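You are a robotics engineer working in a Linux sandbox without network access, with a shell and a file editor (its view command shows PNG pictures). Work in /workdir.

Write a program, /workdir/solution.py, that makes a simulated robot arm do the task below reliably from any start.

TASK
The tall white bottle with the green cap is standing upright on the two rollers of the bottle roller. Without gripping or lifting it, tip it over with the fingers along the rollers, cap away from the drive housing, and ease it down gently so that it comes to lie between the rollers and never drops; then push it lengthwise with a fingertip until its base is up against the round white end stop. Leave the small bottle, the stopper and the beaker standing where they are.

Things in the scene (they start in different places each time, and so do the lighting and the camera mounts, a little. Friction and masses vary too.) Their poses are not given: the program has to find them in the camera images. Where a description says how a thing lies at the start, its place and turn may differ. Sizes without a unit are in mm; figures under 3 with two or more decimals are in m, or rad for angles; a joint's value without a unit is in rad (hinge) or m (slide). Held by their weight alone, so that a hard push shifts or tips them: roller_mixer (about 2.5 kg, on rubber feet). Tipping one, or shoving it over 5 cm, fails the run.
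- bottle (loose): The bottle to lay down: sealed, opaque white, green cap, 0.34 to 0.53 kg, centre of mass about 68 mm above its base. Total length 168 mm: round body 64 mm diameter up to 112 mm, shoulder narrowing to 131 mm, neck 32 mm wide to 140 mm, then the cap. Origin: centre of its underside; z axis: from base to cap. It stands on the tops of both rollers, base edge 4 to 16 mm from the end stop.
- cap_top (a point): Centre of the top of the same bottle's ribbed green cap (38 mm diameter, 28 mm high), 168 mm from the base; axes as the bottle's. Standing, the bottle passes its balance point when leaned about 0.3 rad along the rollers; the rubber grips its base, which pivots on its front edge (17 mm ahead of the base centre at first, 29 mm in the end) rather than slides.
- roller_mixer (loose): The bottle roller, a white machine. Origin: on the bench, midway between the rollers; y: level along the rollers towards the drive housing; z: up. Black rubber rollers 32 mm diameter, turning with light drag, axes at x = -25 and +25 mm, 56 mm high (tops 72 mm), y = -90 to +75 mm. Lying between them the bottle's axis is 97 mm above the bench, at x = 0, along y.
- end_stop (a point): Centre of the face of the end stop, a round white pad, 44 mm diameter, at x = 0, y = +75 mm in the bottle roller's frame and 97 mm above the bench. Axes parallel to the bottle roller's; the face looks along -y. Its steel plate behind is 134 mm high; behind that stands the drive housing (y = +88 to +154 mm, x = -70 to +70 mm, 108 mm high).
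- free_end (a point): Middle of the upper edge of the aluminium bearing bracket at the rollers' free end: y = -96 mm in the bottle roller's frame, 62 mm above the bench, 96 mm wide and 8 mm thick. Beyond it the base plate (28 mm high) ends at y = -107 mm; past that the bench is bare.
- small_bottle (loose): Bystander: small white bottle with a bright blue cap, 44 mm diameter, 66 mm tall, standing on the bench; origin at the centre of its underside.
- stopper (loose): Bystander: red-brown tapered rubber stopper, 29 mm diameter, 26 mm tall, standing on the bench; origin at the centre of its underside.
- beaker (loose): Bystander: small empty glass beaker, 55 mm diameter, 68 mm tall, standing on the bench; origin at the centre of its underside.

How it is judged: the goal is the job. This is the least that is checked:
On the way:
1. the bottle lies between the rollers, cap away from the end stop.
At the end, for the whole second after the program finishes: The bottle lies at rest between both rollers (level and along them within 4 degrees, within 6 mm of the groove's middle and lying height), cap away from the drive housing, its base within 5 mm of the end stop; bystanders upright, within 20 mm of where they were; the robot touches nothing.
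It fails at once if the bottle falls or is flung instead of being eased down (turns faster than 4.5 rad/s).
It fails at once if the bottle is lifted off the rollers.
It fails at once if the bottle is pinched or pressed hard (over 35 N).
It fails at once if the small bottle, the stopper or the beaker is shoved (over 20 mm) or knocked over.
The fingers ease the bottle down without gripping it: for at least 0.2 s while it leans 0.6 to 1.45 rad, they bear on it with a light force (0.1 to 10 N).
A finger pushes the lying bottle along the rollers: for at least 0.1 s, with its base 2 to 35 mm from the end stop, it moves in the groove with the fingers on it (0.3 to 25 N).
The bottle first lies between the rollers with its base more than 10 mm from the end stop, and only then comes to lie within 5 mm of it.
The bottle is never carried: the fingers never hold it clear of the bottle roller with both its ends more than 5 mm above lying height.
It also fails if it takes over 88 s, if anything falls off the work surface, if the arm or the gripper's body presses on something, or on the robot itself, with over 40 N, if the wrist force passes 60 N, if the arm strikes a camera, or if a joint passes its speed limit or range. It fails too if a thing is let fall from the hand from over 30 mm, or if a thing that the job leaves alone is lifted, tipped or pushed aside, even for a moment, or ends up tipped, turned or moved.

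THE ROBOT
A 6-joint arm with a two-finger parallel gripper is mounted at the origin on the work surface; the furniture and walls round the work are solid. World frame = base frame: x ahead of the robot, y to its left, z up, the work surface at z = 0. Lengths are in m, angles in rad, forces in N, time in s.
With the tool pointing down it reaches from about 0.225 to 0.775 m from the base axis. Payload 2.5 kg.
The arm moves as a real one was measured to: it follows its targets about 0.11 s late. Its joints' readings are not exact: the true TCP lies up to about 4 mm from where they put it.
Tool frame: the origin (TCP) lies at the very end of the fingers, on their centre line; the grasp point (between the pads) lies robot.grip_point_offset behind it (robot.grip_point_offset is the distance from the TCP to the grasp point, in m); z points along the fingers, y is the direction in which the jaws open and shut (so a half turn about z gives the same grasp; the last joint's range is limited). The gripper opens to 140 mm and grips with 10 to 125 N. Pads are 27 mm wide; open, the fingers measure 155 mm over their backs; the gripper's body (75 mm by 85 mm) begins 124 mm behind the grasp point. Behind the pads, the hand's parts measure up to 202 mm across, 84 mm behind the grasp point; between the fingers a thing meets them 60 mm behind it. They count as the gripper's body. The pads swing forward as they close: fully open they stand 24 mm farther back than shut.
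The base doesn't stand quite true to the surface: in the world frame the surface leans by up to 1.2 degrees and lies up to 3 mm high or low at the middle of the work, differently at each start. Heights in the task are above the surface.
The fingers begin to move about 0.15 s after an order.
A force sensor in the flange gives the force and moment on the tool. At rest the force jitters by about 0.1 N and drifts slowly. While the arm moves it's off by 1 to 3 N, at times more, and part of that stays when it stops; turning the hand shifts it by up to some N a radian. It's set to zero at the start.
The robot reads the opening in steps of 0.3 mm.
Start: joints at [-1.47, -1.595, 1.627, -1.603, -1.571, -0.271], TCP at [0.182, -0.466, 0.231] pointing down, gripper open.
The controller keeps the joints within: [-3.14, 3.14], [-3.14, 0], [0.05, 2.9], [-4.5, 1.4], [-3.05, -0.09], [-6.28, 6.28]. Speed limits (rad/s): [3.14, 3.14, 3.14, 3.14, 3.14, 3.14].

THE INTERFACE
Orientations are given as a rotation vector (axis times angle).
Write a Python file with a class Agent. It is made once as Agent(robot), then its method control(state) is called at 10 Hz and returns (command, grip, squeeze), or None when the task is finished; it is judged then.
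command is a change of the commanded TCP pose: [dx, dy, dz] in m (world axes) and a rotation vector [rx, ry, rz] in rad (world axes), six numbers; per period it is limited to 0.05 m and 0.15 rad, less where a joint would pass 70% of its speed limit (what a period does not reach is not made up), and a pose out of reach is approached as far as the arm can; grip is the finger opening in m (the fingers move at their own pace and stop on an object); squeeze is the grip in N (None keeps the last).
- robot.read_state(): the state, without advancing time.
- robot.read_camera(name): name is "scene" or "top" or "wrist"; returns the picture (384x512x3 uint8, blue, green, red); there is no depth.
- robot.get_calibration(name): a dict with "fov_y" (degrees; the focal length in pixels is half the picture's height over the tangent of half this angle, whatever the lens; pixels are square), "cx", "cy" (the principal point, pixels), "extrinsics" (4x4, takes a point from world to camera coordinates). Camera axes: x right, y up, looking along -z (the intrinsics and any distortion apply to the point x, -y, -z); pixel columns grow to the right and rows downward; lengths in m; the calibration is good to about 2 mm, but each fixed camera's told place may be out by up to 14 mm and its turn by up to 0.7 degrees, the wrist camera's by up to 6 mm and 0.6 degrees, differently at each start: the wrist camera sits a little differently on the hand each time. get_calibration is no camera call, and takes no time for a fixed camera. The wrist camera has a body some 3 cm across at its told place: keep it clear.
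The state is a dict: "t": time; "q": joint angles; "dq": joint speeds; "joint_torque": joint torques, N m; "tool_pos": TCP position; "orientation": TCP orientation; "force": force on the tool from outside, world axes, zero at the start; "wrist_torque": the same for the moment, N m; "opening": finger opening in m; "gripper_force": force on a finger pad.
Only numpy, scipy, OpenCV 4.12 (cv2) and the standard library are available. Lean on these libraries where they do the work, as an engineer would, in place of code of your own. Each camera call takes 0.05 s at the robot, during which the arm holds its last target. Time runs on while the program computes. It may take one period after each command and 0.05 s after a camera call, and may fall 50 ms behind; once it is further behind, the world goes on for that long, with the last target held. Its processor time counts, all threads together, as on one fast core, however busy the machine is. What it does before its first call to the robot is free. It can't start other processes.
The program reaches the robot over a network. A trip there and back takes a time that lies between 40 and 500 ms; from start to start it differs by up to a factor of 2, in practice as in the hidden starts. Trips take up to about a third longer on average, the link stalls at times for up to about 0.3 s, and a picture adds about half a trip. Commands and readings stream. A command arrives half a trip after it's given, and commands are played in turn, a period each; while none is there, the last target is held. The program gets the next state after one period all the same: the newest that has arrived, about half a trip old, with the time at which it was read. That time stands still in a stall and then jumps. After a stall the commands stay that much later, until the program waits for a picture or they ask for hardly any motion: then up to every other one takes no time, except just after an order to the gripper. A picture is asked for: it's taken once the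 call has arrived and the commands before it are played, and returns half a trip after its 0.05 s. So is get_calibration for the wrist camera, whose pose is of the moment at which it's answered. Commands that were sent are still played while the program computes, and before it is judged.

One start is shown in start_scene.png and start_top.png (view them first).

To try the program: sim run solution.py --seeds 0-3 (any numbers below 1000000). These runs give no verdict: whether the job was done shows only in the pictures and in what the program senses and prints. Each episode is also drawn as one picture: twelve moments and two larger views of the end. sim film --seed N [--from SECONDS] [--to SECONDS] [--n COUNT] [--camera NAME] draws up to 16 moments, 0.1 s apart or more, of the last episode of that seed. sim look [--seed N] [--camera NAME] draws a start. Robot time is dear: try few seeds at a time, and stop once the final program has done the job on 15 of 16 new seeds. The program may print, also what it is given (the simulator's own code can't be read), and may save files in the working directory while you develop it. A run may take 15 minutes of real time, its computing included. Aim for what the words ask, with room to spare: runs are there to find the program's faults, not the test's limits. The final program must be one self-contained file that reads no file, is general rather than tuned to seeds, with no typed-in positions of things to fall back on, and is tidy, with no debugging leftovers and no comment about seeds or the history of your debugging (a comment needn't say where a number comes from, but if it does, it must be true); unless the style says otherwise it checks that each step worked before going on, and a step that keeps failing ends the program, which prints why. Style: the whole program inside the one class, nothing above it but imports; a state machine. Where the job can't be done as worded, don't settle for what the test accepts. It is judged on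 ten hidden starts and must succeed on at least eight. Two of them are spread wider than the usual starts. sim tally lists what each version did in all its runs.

View /workdir/start_scene.png

View /workdir/start_top.png

```bash
cd /workdir; ls -la; sim --help; sim run --help; sim look --help; sim film --help; nproc; python3 -c "import scipy,cv2,numpy;print(scipy.__version__,cv2.__version__,numpy.__version__)"; pip list 2>/dev/null
```

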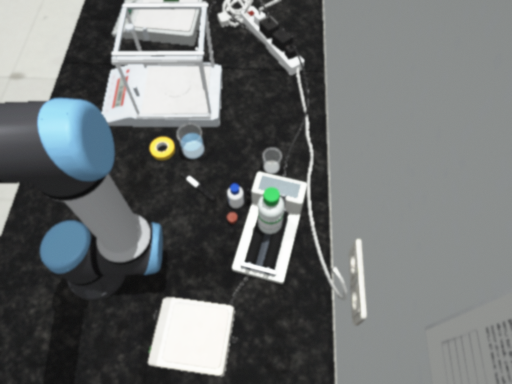

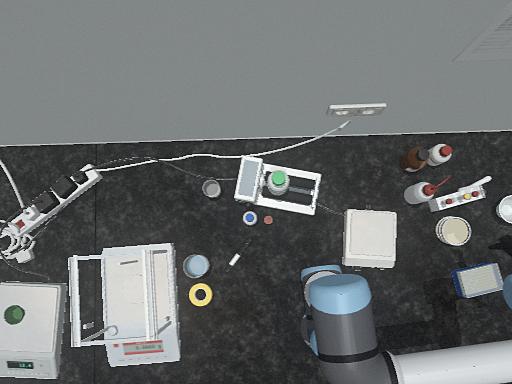

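```text
total 564
drwxr-xr-x  3 agent agent   4096 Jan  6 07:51 .
drwxr-xr-x 23 root  root    4096 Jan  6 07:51 ..
drwxr-xr-x  2 agent agent   4096 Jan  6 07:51 pics
-rw-r--r--  1 agent agent 229688 Jan  1  1970 start_scene.png
-rw-r--r--  1 agent agent 331345 Jan  1  1970 start_top.png
usage: sim [-h] {run,look,film,tally} ...

positional arguments:
  {run,look,film,tally}

options:
  -h, --help            show this help message and exit
usage: sim run [-h] [--seeds SEEDS] [--film] program

positional arguments:
  program

options:
  -h, --help     show this help message and exit
  --seeds SEEDS
  --film
usage: sim look [-h] [--seed SEED] [--camera CAMERA]

options:
  -h, --help       show this help message and exit
  --seed SEED
  --camera CAMERA
usage: sim film [-h] [--seed SEED] [--from START] [--to STOP] [--n N]
                [--camera CAMERA]

options:
  -h, --help       show this help message and exit
  --seed SEED
  --from START
  --to STOP
  --n N
  --camera CAMERA
4
1.16.1 4.12.0 2.3.5
```

```bash
cd /workdir; for s in 0 1 2 3 4 5; do sim look --seed $s; done; sim look --seed 0 --camera wrist; ls -la pics; sim tally
```

```text
picture: /workdir/pics/look_1.png
picture: /workdir/pics/look_2.png
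picture: /workdir/pics/look_3.png
picture: /workdir/pics/look_4.png
picture: /workdir/pics/look_5.png
picture: /workdir/pics/look_6.png
picture: /workdir/pics/look_7.png
total 1580
drwxr-xr-x 2 agent agent   4096 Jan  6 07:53 .
drwxr-xr-x 3 agent agent   4096 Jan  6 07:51 ..
-rw-r--r-- 1 agent agent 222161 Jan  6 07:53 look_1.png
-rw-r--r-- 1 agent agent 230051 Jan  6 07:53 look_2.png
-rw-r--r-- 1 agent agent 231489 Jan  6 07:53 look_3.png
-rw-r--r-- 1 agent agent 227810 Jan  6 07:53 look_4.png
-rw-r--r-- 1 agent agent 229303 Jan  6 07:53 look_5.png
-rw-r--r-- 1 agent agent 233163 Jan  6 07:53 look_6.png
-rw-r--r-- 1 agent agent 224715 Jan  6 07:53 look_7.png
no runs yet
```

```bash
cd /workdir; for s in 0 1 2 3 4 5; do sim look --seed $s --camera top; done; python3 -c "
import cv2,numpy as np
for n,r in (('a',range(1,7)),('b',range(8,14))):
  im=[cv2.imread(f'pics/look_{i}.png') for i in r];print(im[0].shape)
  cv2.imwrite(f'/tmp/{n}.png',np.vstack([np.hstack(im[:3]),np.hstack(im[3:])]))
"
```

View /tmp/a.png

View /tmp/b.png

View /workdir/pics/look_7.png

```text
picture: /workdir/pics/look_8.png
picture: /workdir/pics/look_9.png
picture: /workdir/pics/look_10.png
picture: /workdir/pics/look_11.png
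picture: /workdir/pics/look_12.png
picture: /workdir/pics/look_13.png
(384, 512, 3)
(384, 512, 3)
```

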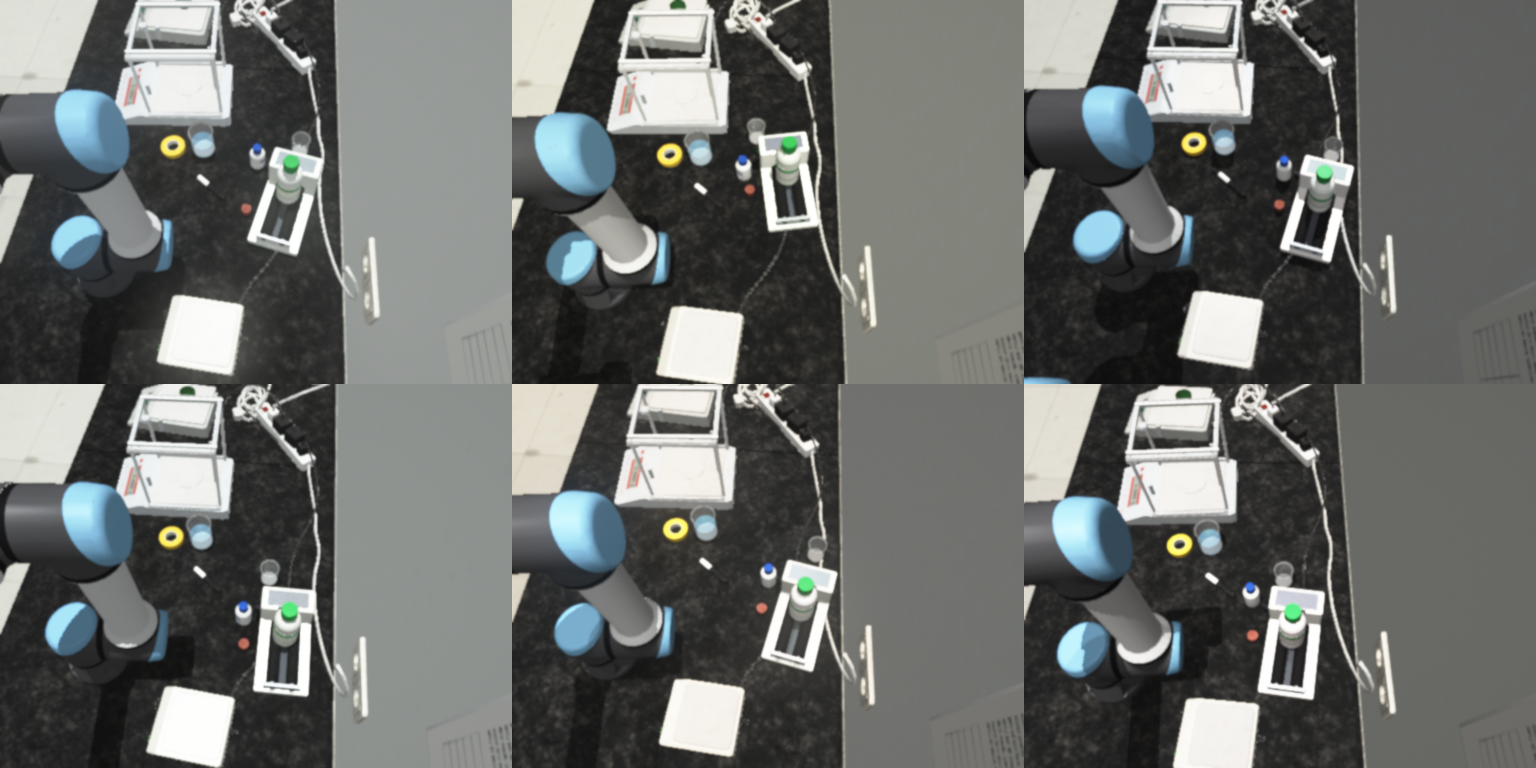

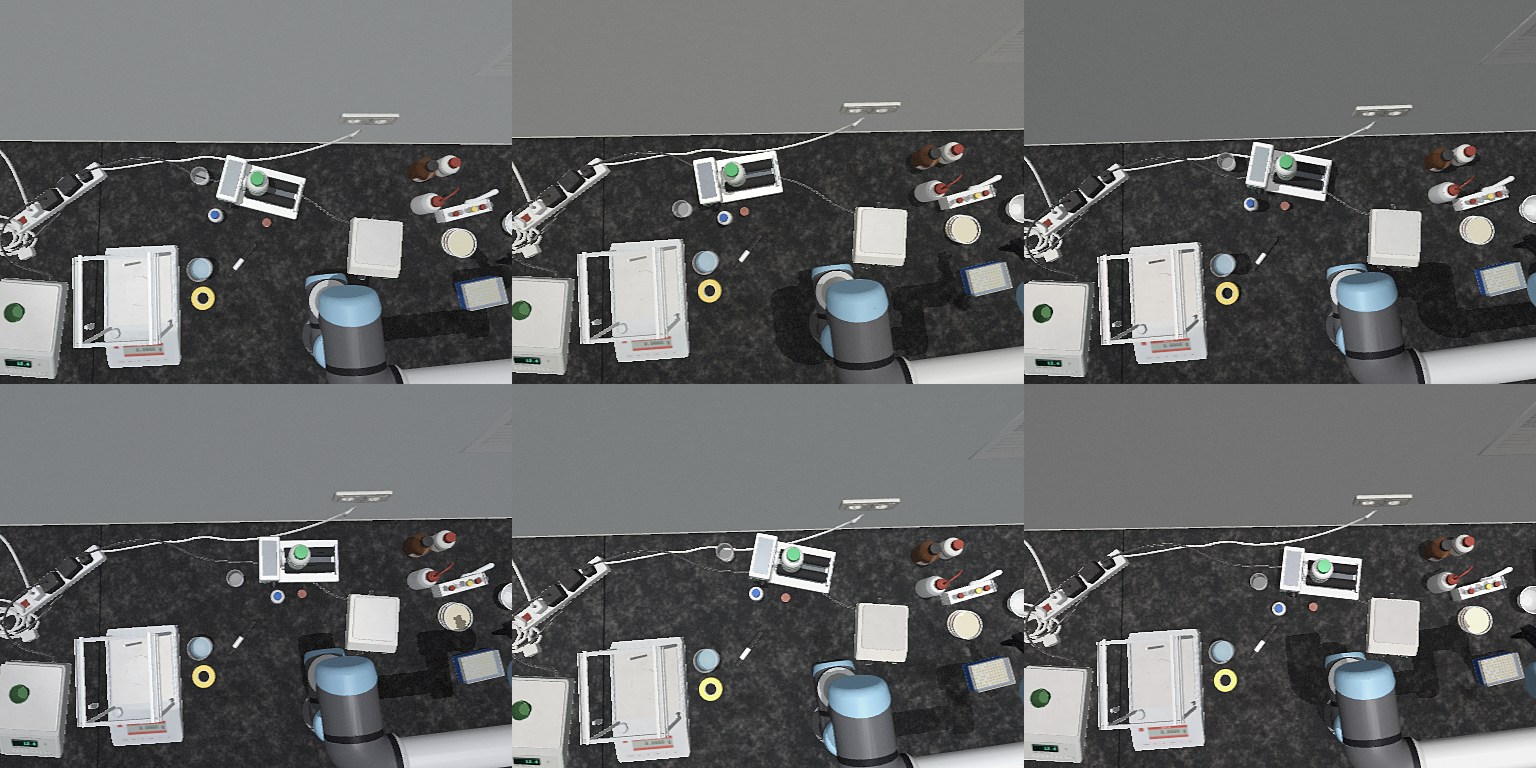

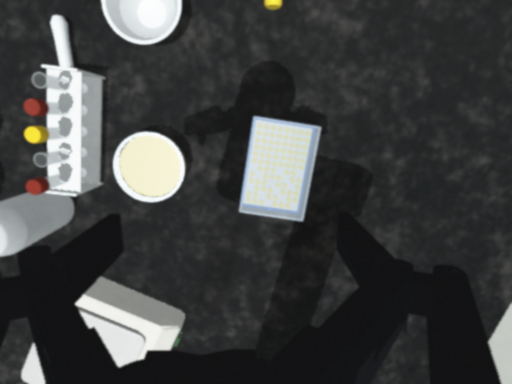

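```bash
cd /workdir; mkdir -p d; cat > probe.py <<'E'
import numpy as np, cv2, pickle, time
class Agent:
    def __init__(s, robot):
        s.r=robot
        np.set_printoptions(precision=4,suppress=True)
        print(robot.grip_point_offset, [a for a in dir(robot) if a[0]!='_'])
        print(robot.read_state())
        d={}
        for n in ('scene','top','wrist'):
            c=robot.get_calibration(n); print(n,c, np.linalg.inv(c['extrinsics']))
            d[n]=(robot.read_camera(n),c)
            print(robot.read_state()['t'])
        d['state']=robot.read_state()
        pickle.dump(d,open('d/p0.pkl','wb'))
    def control(s,st):
        return None
E
sim run probe.py --seeds 0; ls d
```

```text
seed 0: ran (2.0 s)
  peaks (forces smoothed over 0.04 s; joint_speed as a share of its limit): {'wrist_N': 0.02, 'joint_speed': 0.0}
  printed:
    0.0188 ['IKError', 'get_calibration', 'grip_point_offset', 'read_camera', 'read_state']
    {'t': 0.0, 'q': array([-1.4703, -1.5945,  1.6272, -1.6035, -1.5708, -0.2713]), 'dq': array([ 0.0004,  0.    , -0.0005, -0.0006, -0.0005, -0.0005]), 'joint_torque': array([ -0.1851, -21.8629, -23.7523,  -2.6792,  -0.0025,   0.0027]), 'tool_pos': array([ 0.1817, -0.4658,  0.2312]), 'orientation': array([ 2.5938, -1.7726, -0.    ]), 'force': array([0., 0., 0.]), 'wrist_torque': array([-0.    , -0.0007,  0.0004]), 'gripper_force': 0.0, 'opening': 0.140007}
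    scene {'fov_y': 50.21390517322535, 'cx': 258.32546799601204, 'cy': 192.21111394668682, 'extrinsics': array([[ 0.998 ,  0.0602, -0.0187, -0.3986],
           [-0.0439,  0.876 ,  0.4804, -0.2181],
           [ 0.0453, -0.4786,  0.8768, -1.1139],
           [ 0.    ,  0.    ,  0.    ,  1.    ]])} [[ 0.998  -0.0439  0.0453  0.4387]
     [ 0.0602  0.876  -0.4786 -0.3182]
     [-0.0187  0.4804  0.8768  1.0741]
     [ 0.      0.      0.      1.    ]]
    0.1417
    top {'fov_y': 46.85685981451865, 'cx': 261.83387471634137, 'cy': 199.50320970608678, 'extrinsics': array([[-0.003 , -0.9999, -0.01  ,  0.2082],
           [ 0.9958, -0.0039,  0.0913, -0.4395],
           [-0.0913, -0.0097,  0.9958, -1.4357],
           [ 0.    ,  0.    ,  0.    ,  1.    ]])} [[-0.003   0.9958 -0.0913  0.3072]
     [-0.9999 -0.0039 -0.0097  0.1925]
     [-0.01    0.0913  0.9958  1.4718]
     [ 0.      0.      0.      1.    ]]
    0.375
    wrist {'fov_y': 61.724507069412766, 'cx': 254.16684212592835, 'cy': 184.45745239971492, 'extrinsics': array([[-0.9317, -0.3631,  0.0001, -0.017 ],
           [ 0.3545, -0.9095, -0.2172, -0.4587],
           [ 0.079 , -0.2024,  0.9761, -0.5674],
           [ 0.    ,  0.    ,  0.    ,  1.    ]])} [[-0.9317  0.3545  0.079   0.1916]
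     [-0.3631 -0.9095 -0.2024 -0.5382]
     [ 0.0001 -0.2172  0.9761  0.4542]
     [ 0.      0.      0.      1.    ]]
    0.6583
1 run
p0.pkl
```

```bash
cd /workdir; cat > probe.py <<'E'
import numpy as np, cv2, pickle, time
from scipy.spatial.transform import Rotation as R
class Agent:
    def __init__(s, robot):
        s.r=robot; np.set_printoptions(precision=4,suppress=True)
        s.g=s.main(); s.grip=0.14
    def control(s,st):
        s.st=st
        return next(s.g,None)
    def move(s,p,rot,v=0.3,w=1.2):
        p0,r0=s.p,s.R
        rv=(rot*r0.inv()).as_rotvec()
        n=int(max(np.linalg.norm(p-p0)/v,np.linalg.norm(rv)/w,0.3)*15)+1
        for i in range(1,n+1):
            u=(1-np.cos(np.pi*i/n))/2
            pp=p0+(p-p0)*u; rr=R.from_rotvec(rv*u)*r0
            c=np.r_[pp-s.p,(rr*s.R.inv()).as_rotvec()]; s.p,s.R=pp,rr
            yield c,s.grip,None
    def hold(s,n):
        for i in range(n): yield np.zeros(6),s.grip,None
    def main(s):
        s.p=s.st['tool_pos'].copy(); s.R=R.from_rotvec(s.st['orientation'])
        d={n:(s.r.read_camera(n),s.r.get_calibration(n)) for n in('top','scene')}
        im,c=d['top']; h=cv2.cvtColor(im,cv2.COLOR_BGR2HSV)
        m=cv2.inRange(h,(50,90,110),(85,255,255)); n,l,stt,ce=cv2.connectedComponentsWithStats(m)
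        u,v=ce[1+np.argmax(stt[1:,4])]
        T=np.linalg.inv(c['extrinsics']); f=192/np.tan(np.radians(c['fov_y']/2))
        ray=T[:3,:3]@[(u-c['cx'])/f,-(v-c['cy'])/f,-1]; cap=T[:3,3]+ray*(0.235-T[2,3])/ray[2]
        print('cap',cap)
        down=lambda a:R.from_euler('z',a)*R.from_euler('x',np.pi)
        yield from s.move(s.p+[0.03,0,0.1],s.R)
        s.grip=0.054
        yield from s.move(np.array([0.42,-0.2,0.33]),down(-0.5))
        d['views']=[]
        for a,off in ((0,(-0.07,-0.04)),(-1.57,(-0.05,-0.02)),(-3.14,(0.0,-0.06)),(-3.14,(0,0))):
            yield from s.move(np.array([cap[0]+off[0],cap[1]+off[1],0.29]),down(a))
            yield from s.hold(5)
            im=s.r.read_camera('wrist'); c=s.r.get_calibration('wrist'); st=s.r.read_state()
            Tt=np.eye(4); Tt[:3,:3]=R.from_rotvec(st['orientation']).as_matrix(); Tt[:3,3]=st['tool_pos']
            print(st['t'],st['q'],st['tool_pos']-s.p,(R.from_rotvec(st['orientation'])*s.R.inv()).as_rotvec(),st['force'],st['opening'],(np.linalg.inv(Tt)@np.linalg.inv(c['extrinsics']))[:3].ravel())
            d['views'].append((im,c,st))
        pickle.dump(d,open('d/v_%d.pkl'%(cap[0]*1e4),'wb'))
E
sim run probe.py --seeds 1-2; ls d; python3 -c "
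import pickle,glob,cv2,numpy as np
for i,f in enumerate(sorted(glob.glob('d/v_*'))):
  d=pickle.load(open(f,'rb'));v=[cv2.resize(x[0],None,fx=1.75,fy=1.75,interpolation=cv2.INTER_CUBIC) for x in d['views']]
  cv2.imwrite(f'/tmp/v{i}.png',np.vstack([np.hstack(v[:2]),np.hstack(v[2:])]))
"
```

View /tmp/v0.png

View /tmp/v1.png

```text
seed 1: ran (14.49 s)
  peaks (forces smoothed over 0.04 s; joint_speed as a share of its limit): {'wrist_N': 1.55, 'joint_speed': 0.39}
  printed:
    cap [0.4704 0.3168 0.235 ]
    5.9917 [ 0.3261 -1.6209  1.5023 -1.4522 -1.5708  0.3261] [ 0. -0.  0.] [-0. -0. -0.] [0.9327 3.9607 0.3878] 0.053901 [-0.0001  0.9761  0.2173  0.071   1.      0.0002 -0.0001  0.017  -0.0001
      0.2173 -0.9761 -0.223 ]
    8.875 [ 0.3514 -1.553   1.4356 -1.4533 -1.5708  1.9214] [-0.  0. -0.] [0. 0. 0.] [-1.2633 -0.3232  0.4331] 0.053901 [-0.0002  0.9761  0.2172  0.071   1.      0.0002 -0.0001  0.017  -0.0001
      0.2172 -0.9761 -0.223 ]
    11.7583 [ 0.2471 -1.5008  1.3809 -1.4509 -1.5708  3.3871] [ 0. -0.  0.] [ 0. -0.  0.] [-5.249   2.4655 -0.2975] 0.053901 [-0.0002  0.9761  0.2172  0.071   1.      0.0002 -0.0001  0.017  -0.0001
      0.2172 -0.9761 -0.223 ]
    13.1333 [ 0.3543 -1.4236  1.2945 -1.4417 -1.5708  3.4942] [-0. -0. -0.] [-0.  0.  0.] [-5.7144  2.1789  1.1684] 0.053901 [-0.0002  0.9761  0.2173  0.071   1.      0.0002 -0.0001  0.017  -0.0001
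      0.2173 -0.9761 -0.223 ]
seed 2: ran (13.33 s)
  peaks (forces smoothed over 0.04 s; joint_speed as a share of its limit): {'wrist_N': 1.56, 'joint_speed': 0.4}
  printed:
    cap [0.5175 0.1894 0.235 ]
    5.15 [ 0.0342 -1.6574  1.5361 -1.4494 -1.5708  0.0342] [ 0.  0. -0.] [ 0. -0.  0.] [0.0792 0.9459 0.458 ] 0.053901 [-0.0001  0.9761  0.2173  0.071   1.      0.0002 -0.0001  0.017  -0.0001
      0.2173 -0.9761 -0.223 ]
    7.9 [ 0.0747 -1.5954  1.4778 -1.4532 -1.5708  1.6447] [-0. -0. -0.] [-0.  0.  0.] [-1.4337 -0.3618 -0.3955] 0.053901 [-0.0002  0.9761  0.2173  0.071   1.      0.0002 -0.0001  0.017  -0.0001
      0.2173 -0.9761 -0.223 ]
    10.75 [-0.0089 -1.507   1.3875 -1.4513 -1.5708  3.1311] [ 0.  0. -0.] [-0. -0.  0.] [-2.059  -0.5726 -1.005 ] 0.053901 [-0.0002  0.9761  0.2172  0.071   1.      0.0002 -0.0001  0.017  -0.0001
      0.2172 -0.9761 -0.223 ]
    12.0 [ 0.1052 -1.4635  1.34   -1.4472 -1.5708  3.2452] [ 0. -0.  0.] [-0. -0.  0.] [-2.0058 -1.178  -0.274 ] 0.053901 [-0.0002  0.9761  0.2172  0.071   1.      0.0002 -0.0001  0.0171 -0.0001
      0.2172 -0.9761 -0.223 ]
seed 1 drawn, picture: /workdir/pics/film_3_1.png
seed 2 drawn, picture: /workdir/pics/film_3_2.png
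2 run
p0.pkl
v_4703.pkl
v_5174.pkl
```

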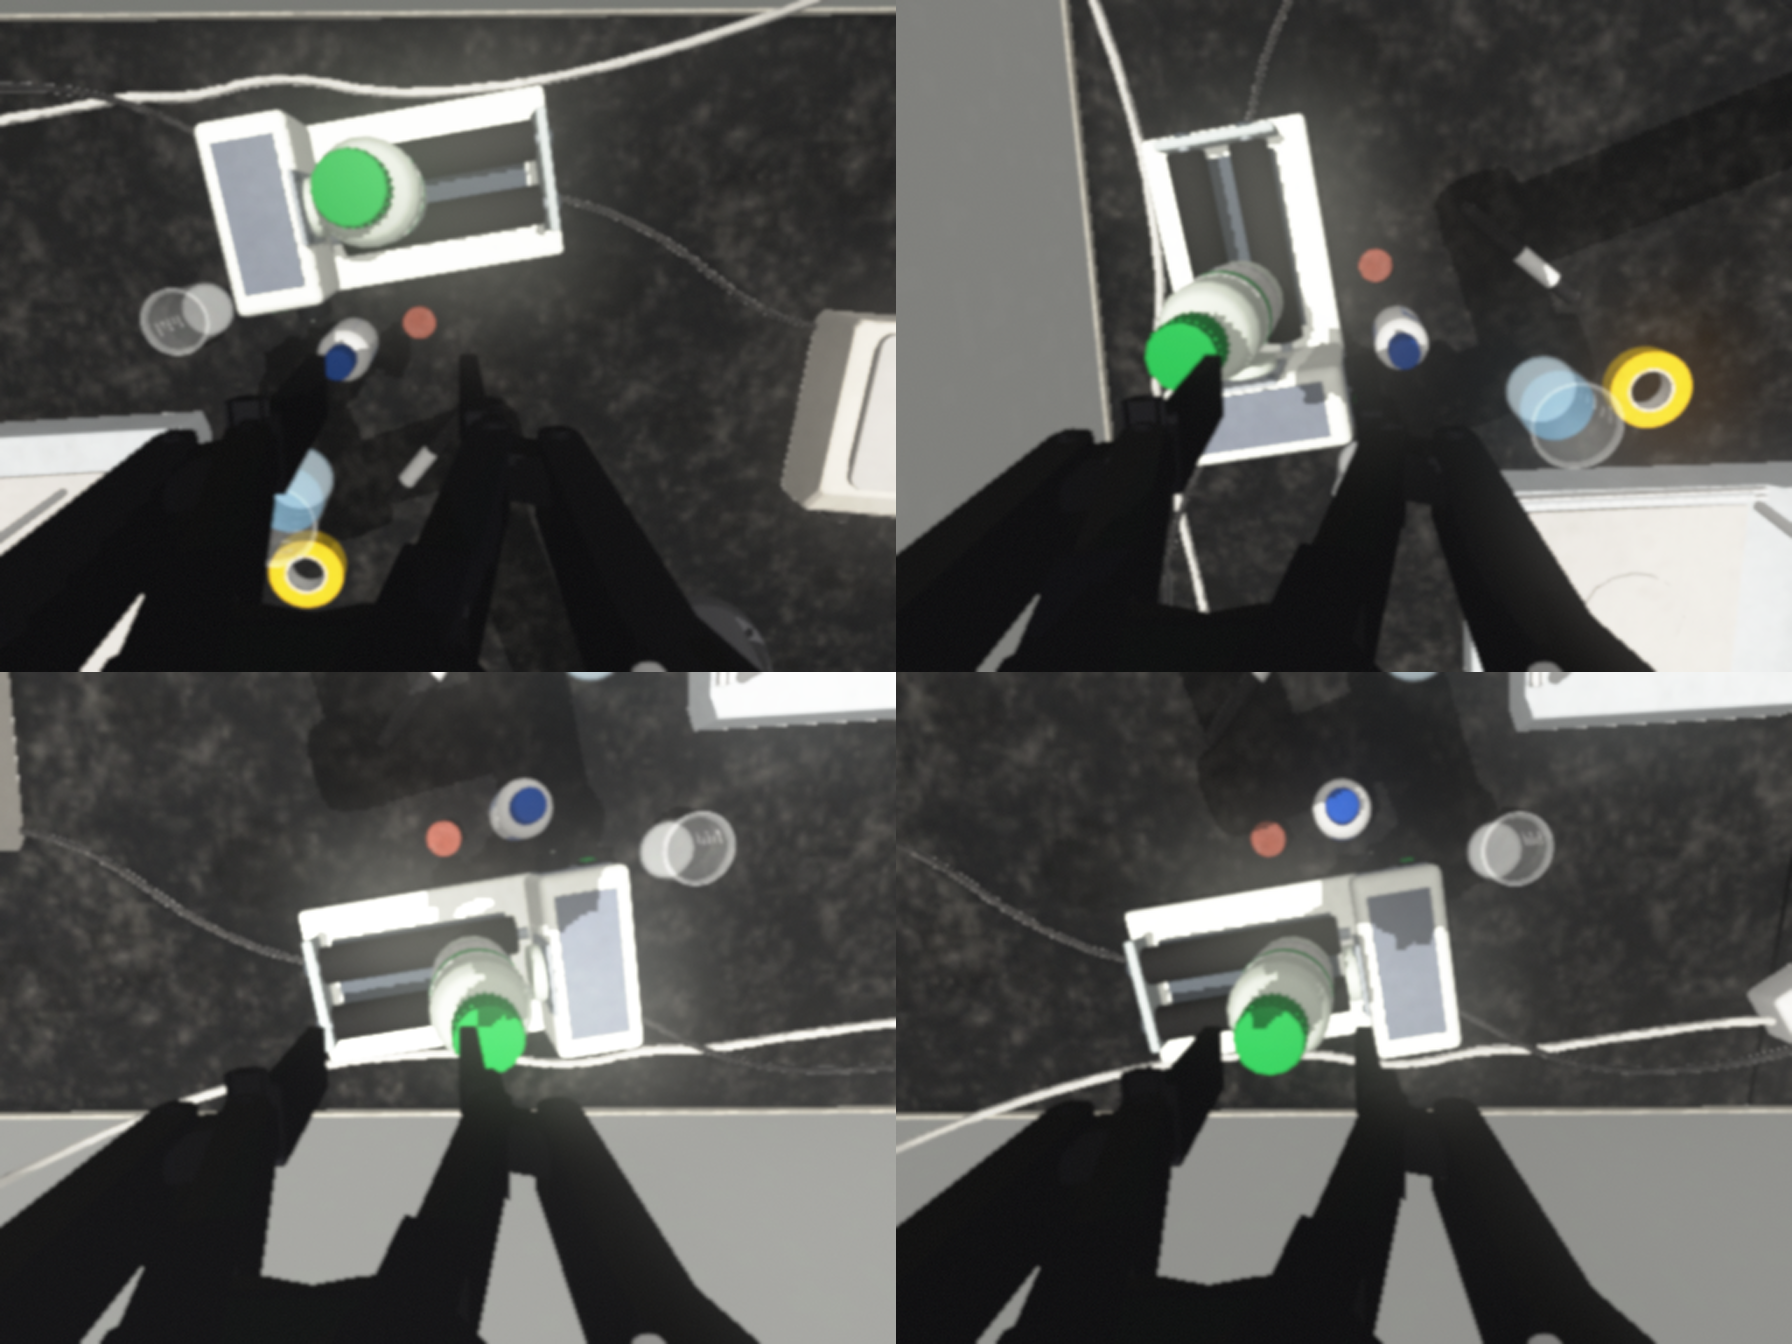

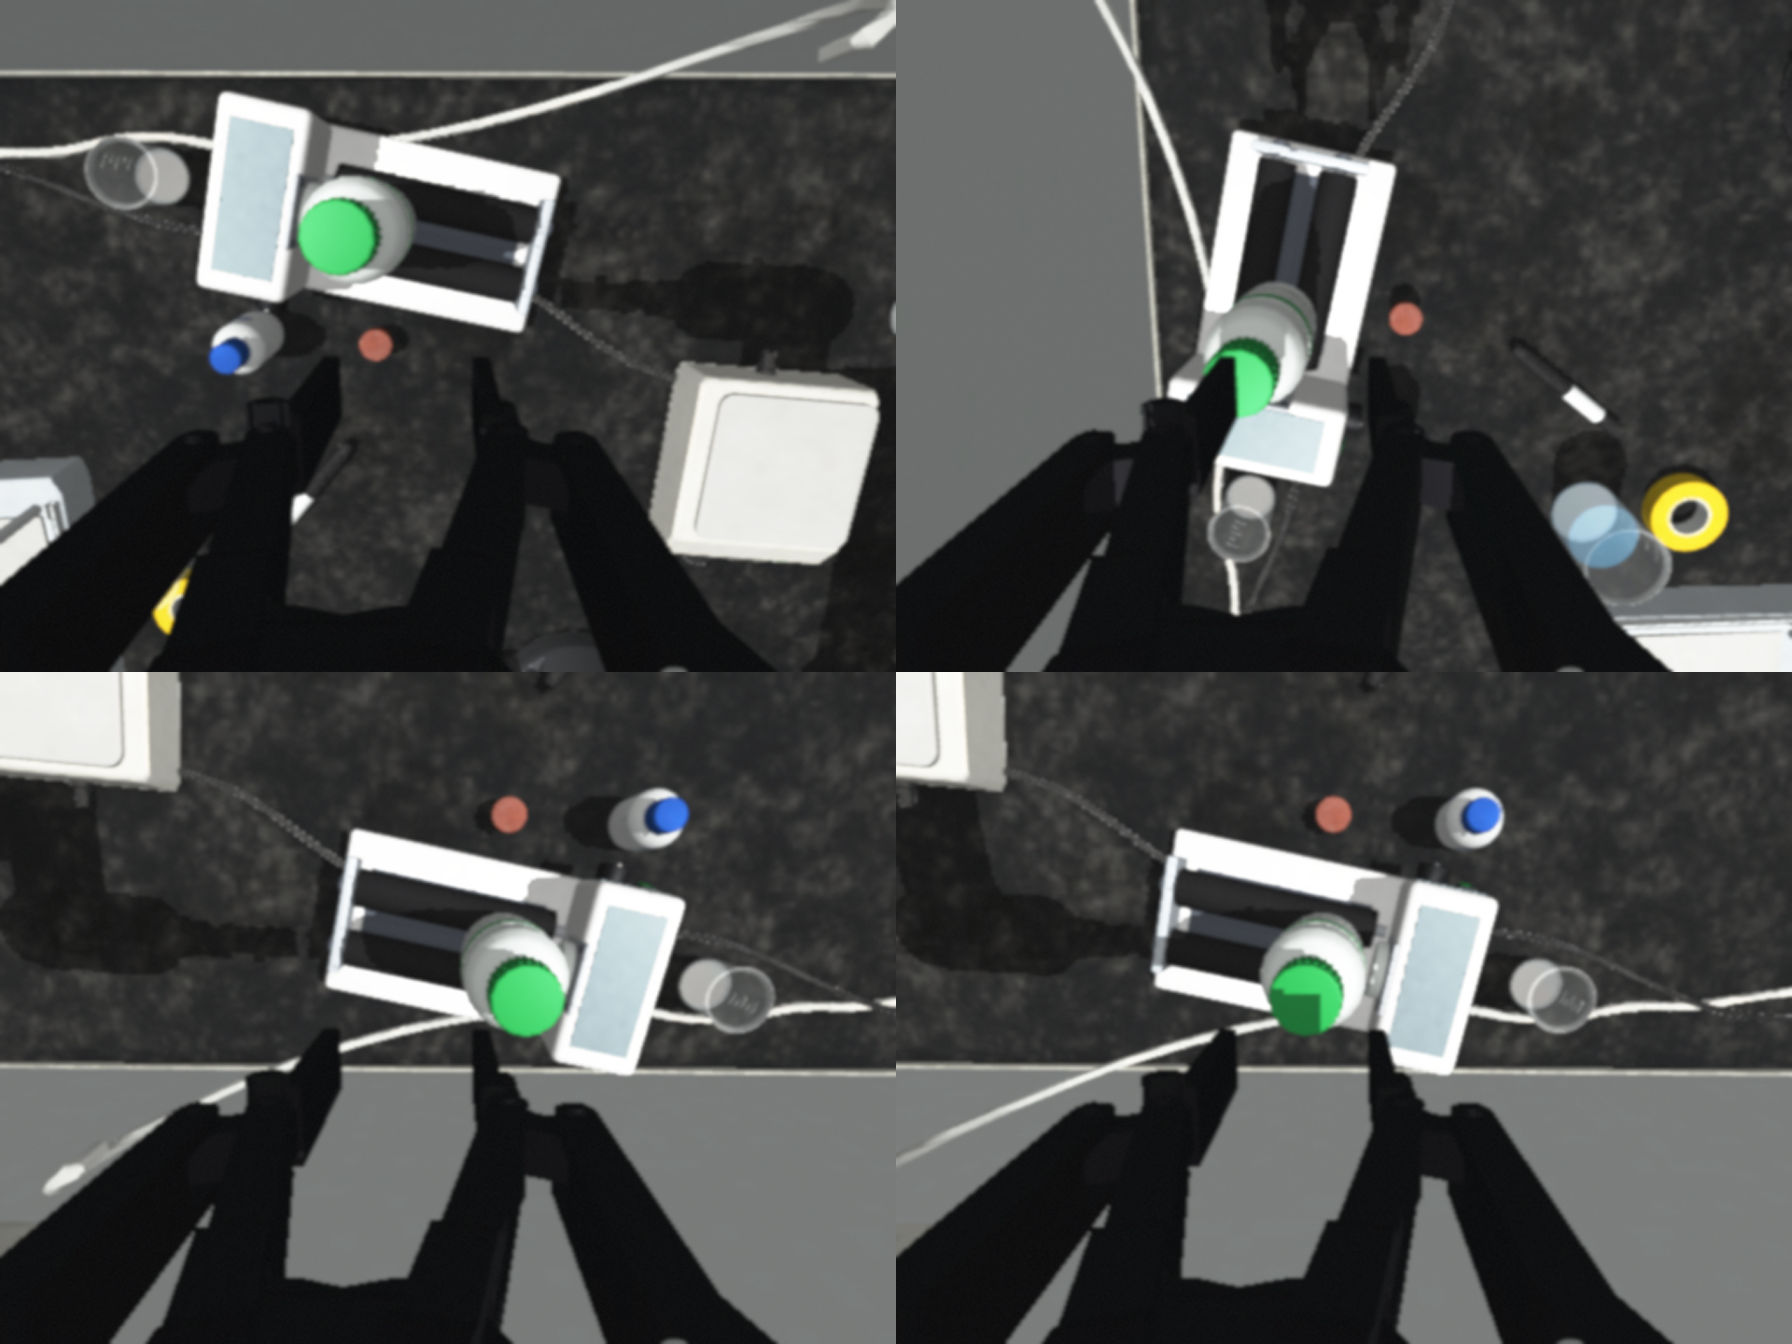

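```bash
cd /workdir; cat > vt.py <<'E'
import numpy as np,cv2,pickle
np.set_printoptions(precision=4,suppress=True)
def proj(c,P):
    E=c['extrinsics'];f=192/np.tan(np.radians(c['fov_y']/2));q=P@E[:3,:3].T+E[:3,3]
    return np.stack([c['cx']+f*q[...,0]/-q[...,2],c['cy']-f*q[...,1]/-q[...,2]],-1)
def ray(c,u,v):
    T=np.linalg.inv(c['extrinsics']); f=192/np.tan(np.radians(c['fov_y']/2))
    r=T[:3,:3]@[(u-c['cx'])/f,-(v-c['cy'])/f,-1];return T[:3,3],r/np.linalg.norm(r)
def plane(c,u,v,z):
    o,r=ray(c,u,v);return o+r*(z-o[2])/r[2]
def tri(obs):
    A=0;b=0
    for c,u,v in obs:
        o,r=ray(c,u,v);M=np.eye(3)-np.outer(r,r);A=A+M;b=b+M@o
    return np.linalg.solve(A,b)
E
python3 -c "
from vt import *
d=pickle.load(open('d/v_5174.pkl','rb'));c=[v[1] for v in d['views']];k=1.75
P=lambda i,u,v:(c[i],(u-896*(i%2))/k,(v-672*(i//2))/k)
print('plate',tri([P(0,560,176),P(1,1235,130),P(2,326,987),P(3,1155,987)]),tri([P(0,523,332),P(1,1396,165),P(2,352,828),P(3,1178,828)]))
print('hous',tri([P(0,222,92),P(2,633,1075),P(3,1452,1075)]),tri([P(0,197,285),P(1,1330,486),P(2,686,900),P(3,1499,900)]))
print('cap',tri([P(0,337,236),P(2,526,997),P(3,1305,998)]))
print('wall',plane(*P(0,400,77),0),plane(*P(2,400,1066),0))
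print('box bottom',tri([P(0,678,363),P(2,181,792),P(3,1006,792)]),'top',tri([P(0,697,372),P(2,150,780),P(3,968,780)]))
for uv in ((697,372),(878,393),(838,545),(672,540)):print(plane(*P(0,*uv),0.07))
for uv in ((351,218),(403,220),(401,275),(349,273)):print(plane(d['top'][1],uv[0]+0,uv[1]-8,0.07))
cv2.imwrite('/tmp/t.png',np.hstack([cv2.resize(d['top'][0][120:320,180:440],None,fx=3.5,fy=3.5,interpolation=2),cv2.resize(d['scene'][0][184:384,110:370],None,fx=3.5,fy=3.5,interpolation=2)]))
"
```

View /tmp/t.png

View /workdir/pics/film_3_2.png

```text
plate [0.538  0.047  0.0545] [0.4109 0.0724 0.0506]
hous [0.5892 0.282  0.1277] [0.4626 0.308  0.1305]
cap [0.5044 0.1856 0.251 ]
wall [0.6188 0.1704 0.    ] [0.6309 0.1036 0.    ]
box bottom [ 0.3862 -0.0587  0.0547] top [ 0.3812 -0.0717  0.0728]
[ 0.3784 -0.0753  0.07  ]
[ 0.3601 -0.2274  0.07  ]
[ 0.2184 -0.2157  0.07  ]
[ 0.2233 -0.0683  0.07  ]
[ 0.3791 -0.0893  0.07  ]
[ 0.3673 -0.2547  0.07  ]
[ 0.1935 -0.2378  0.07  ]
[ 0.2046 -0.0743  0.07  ]
```

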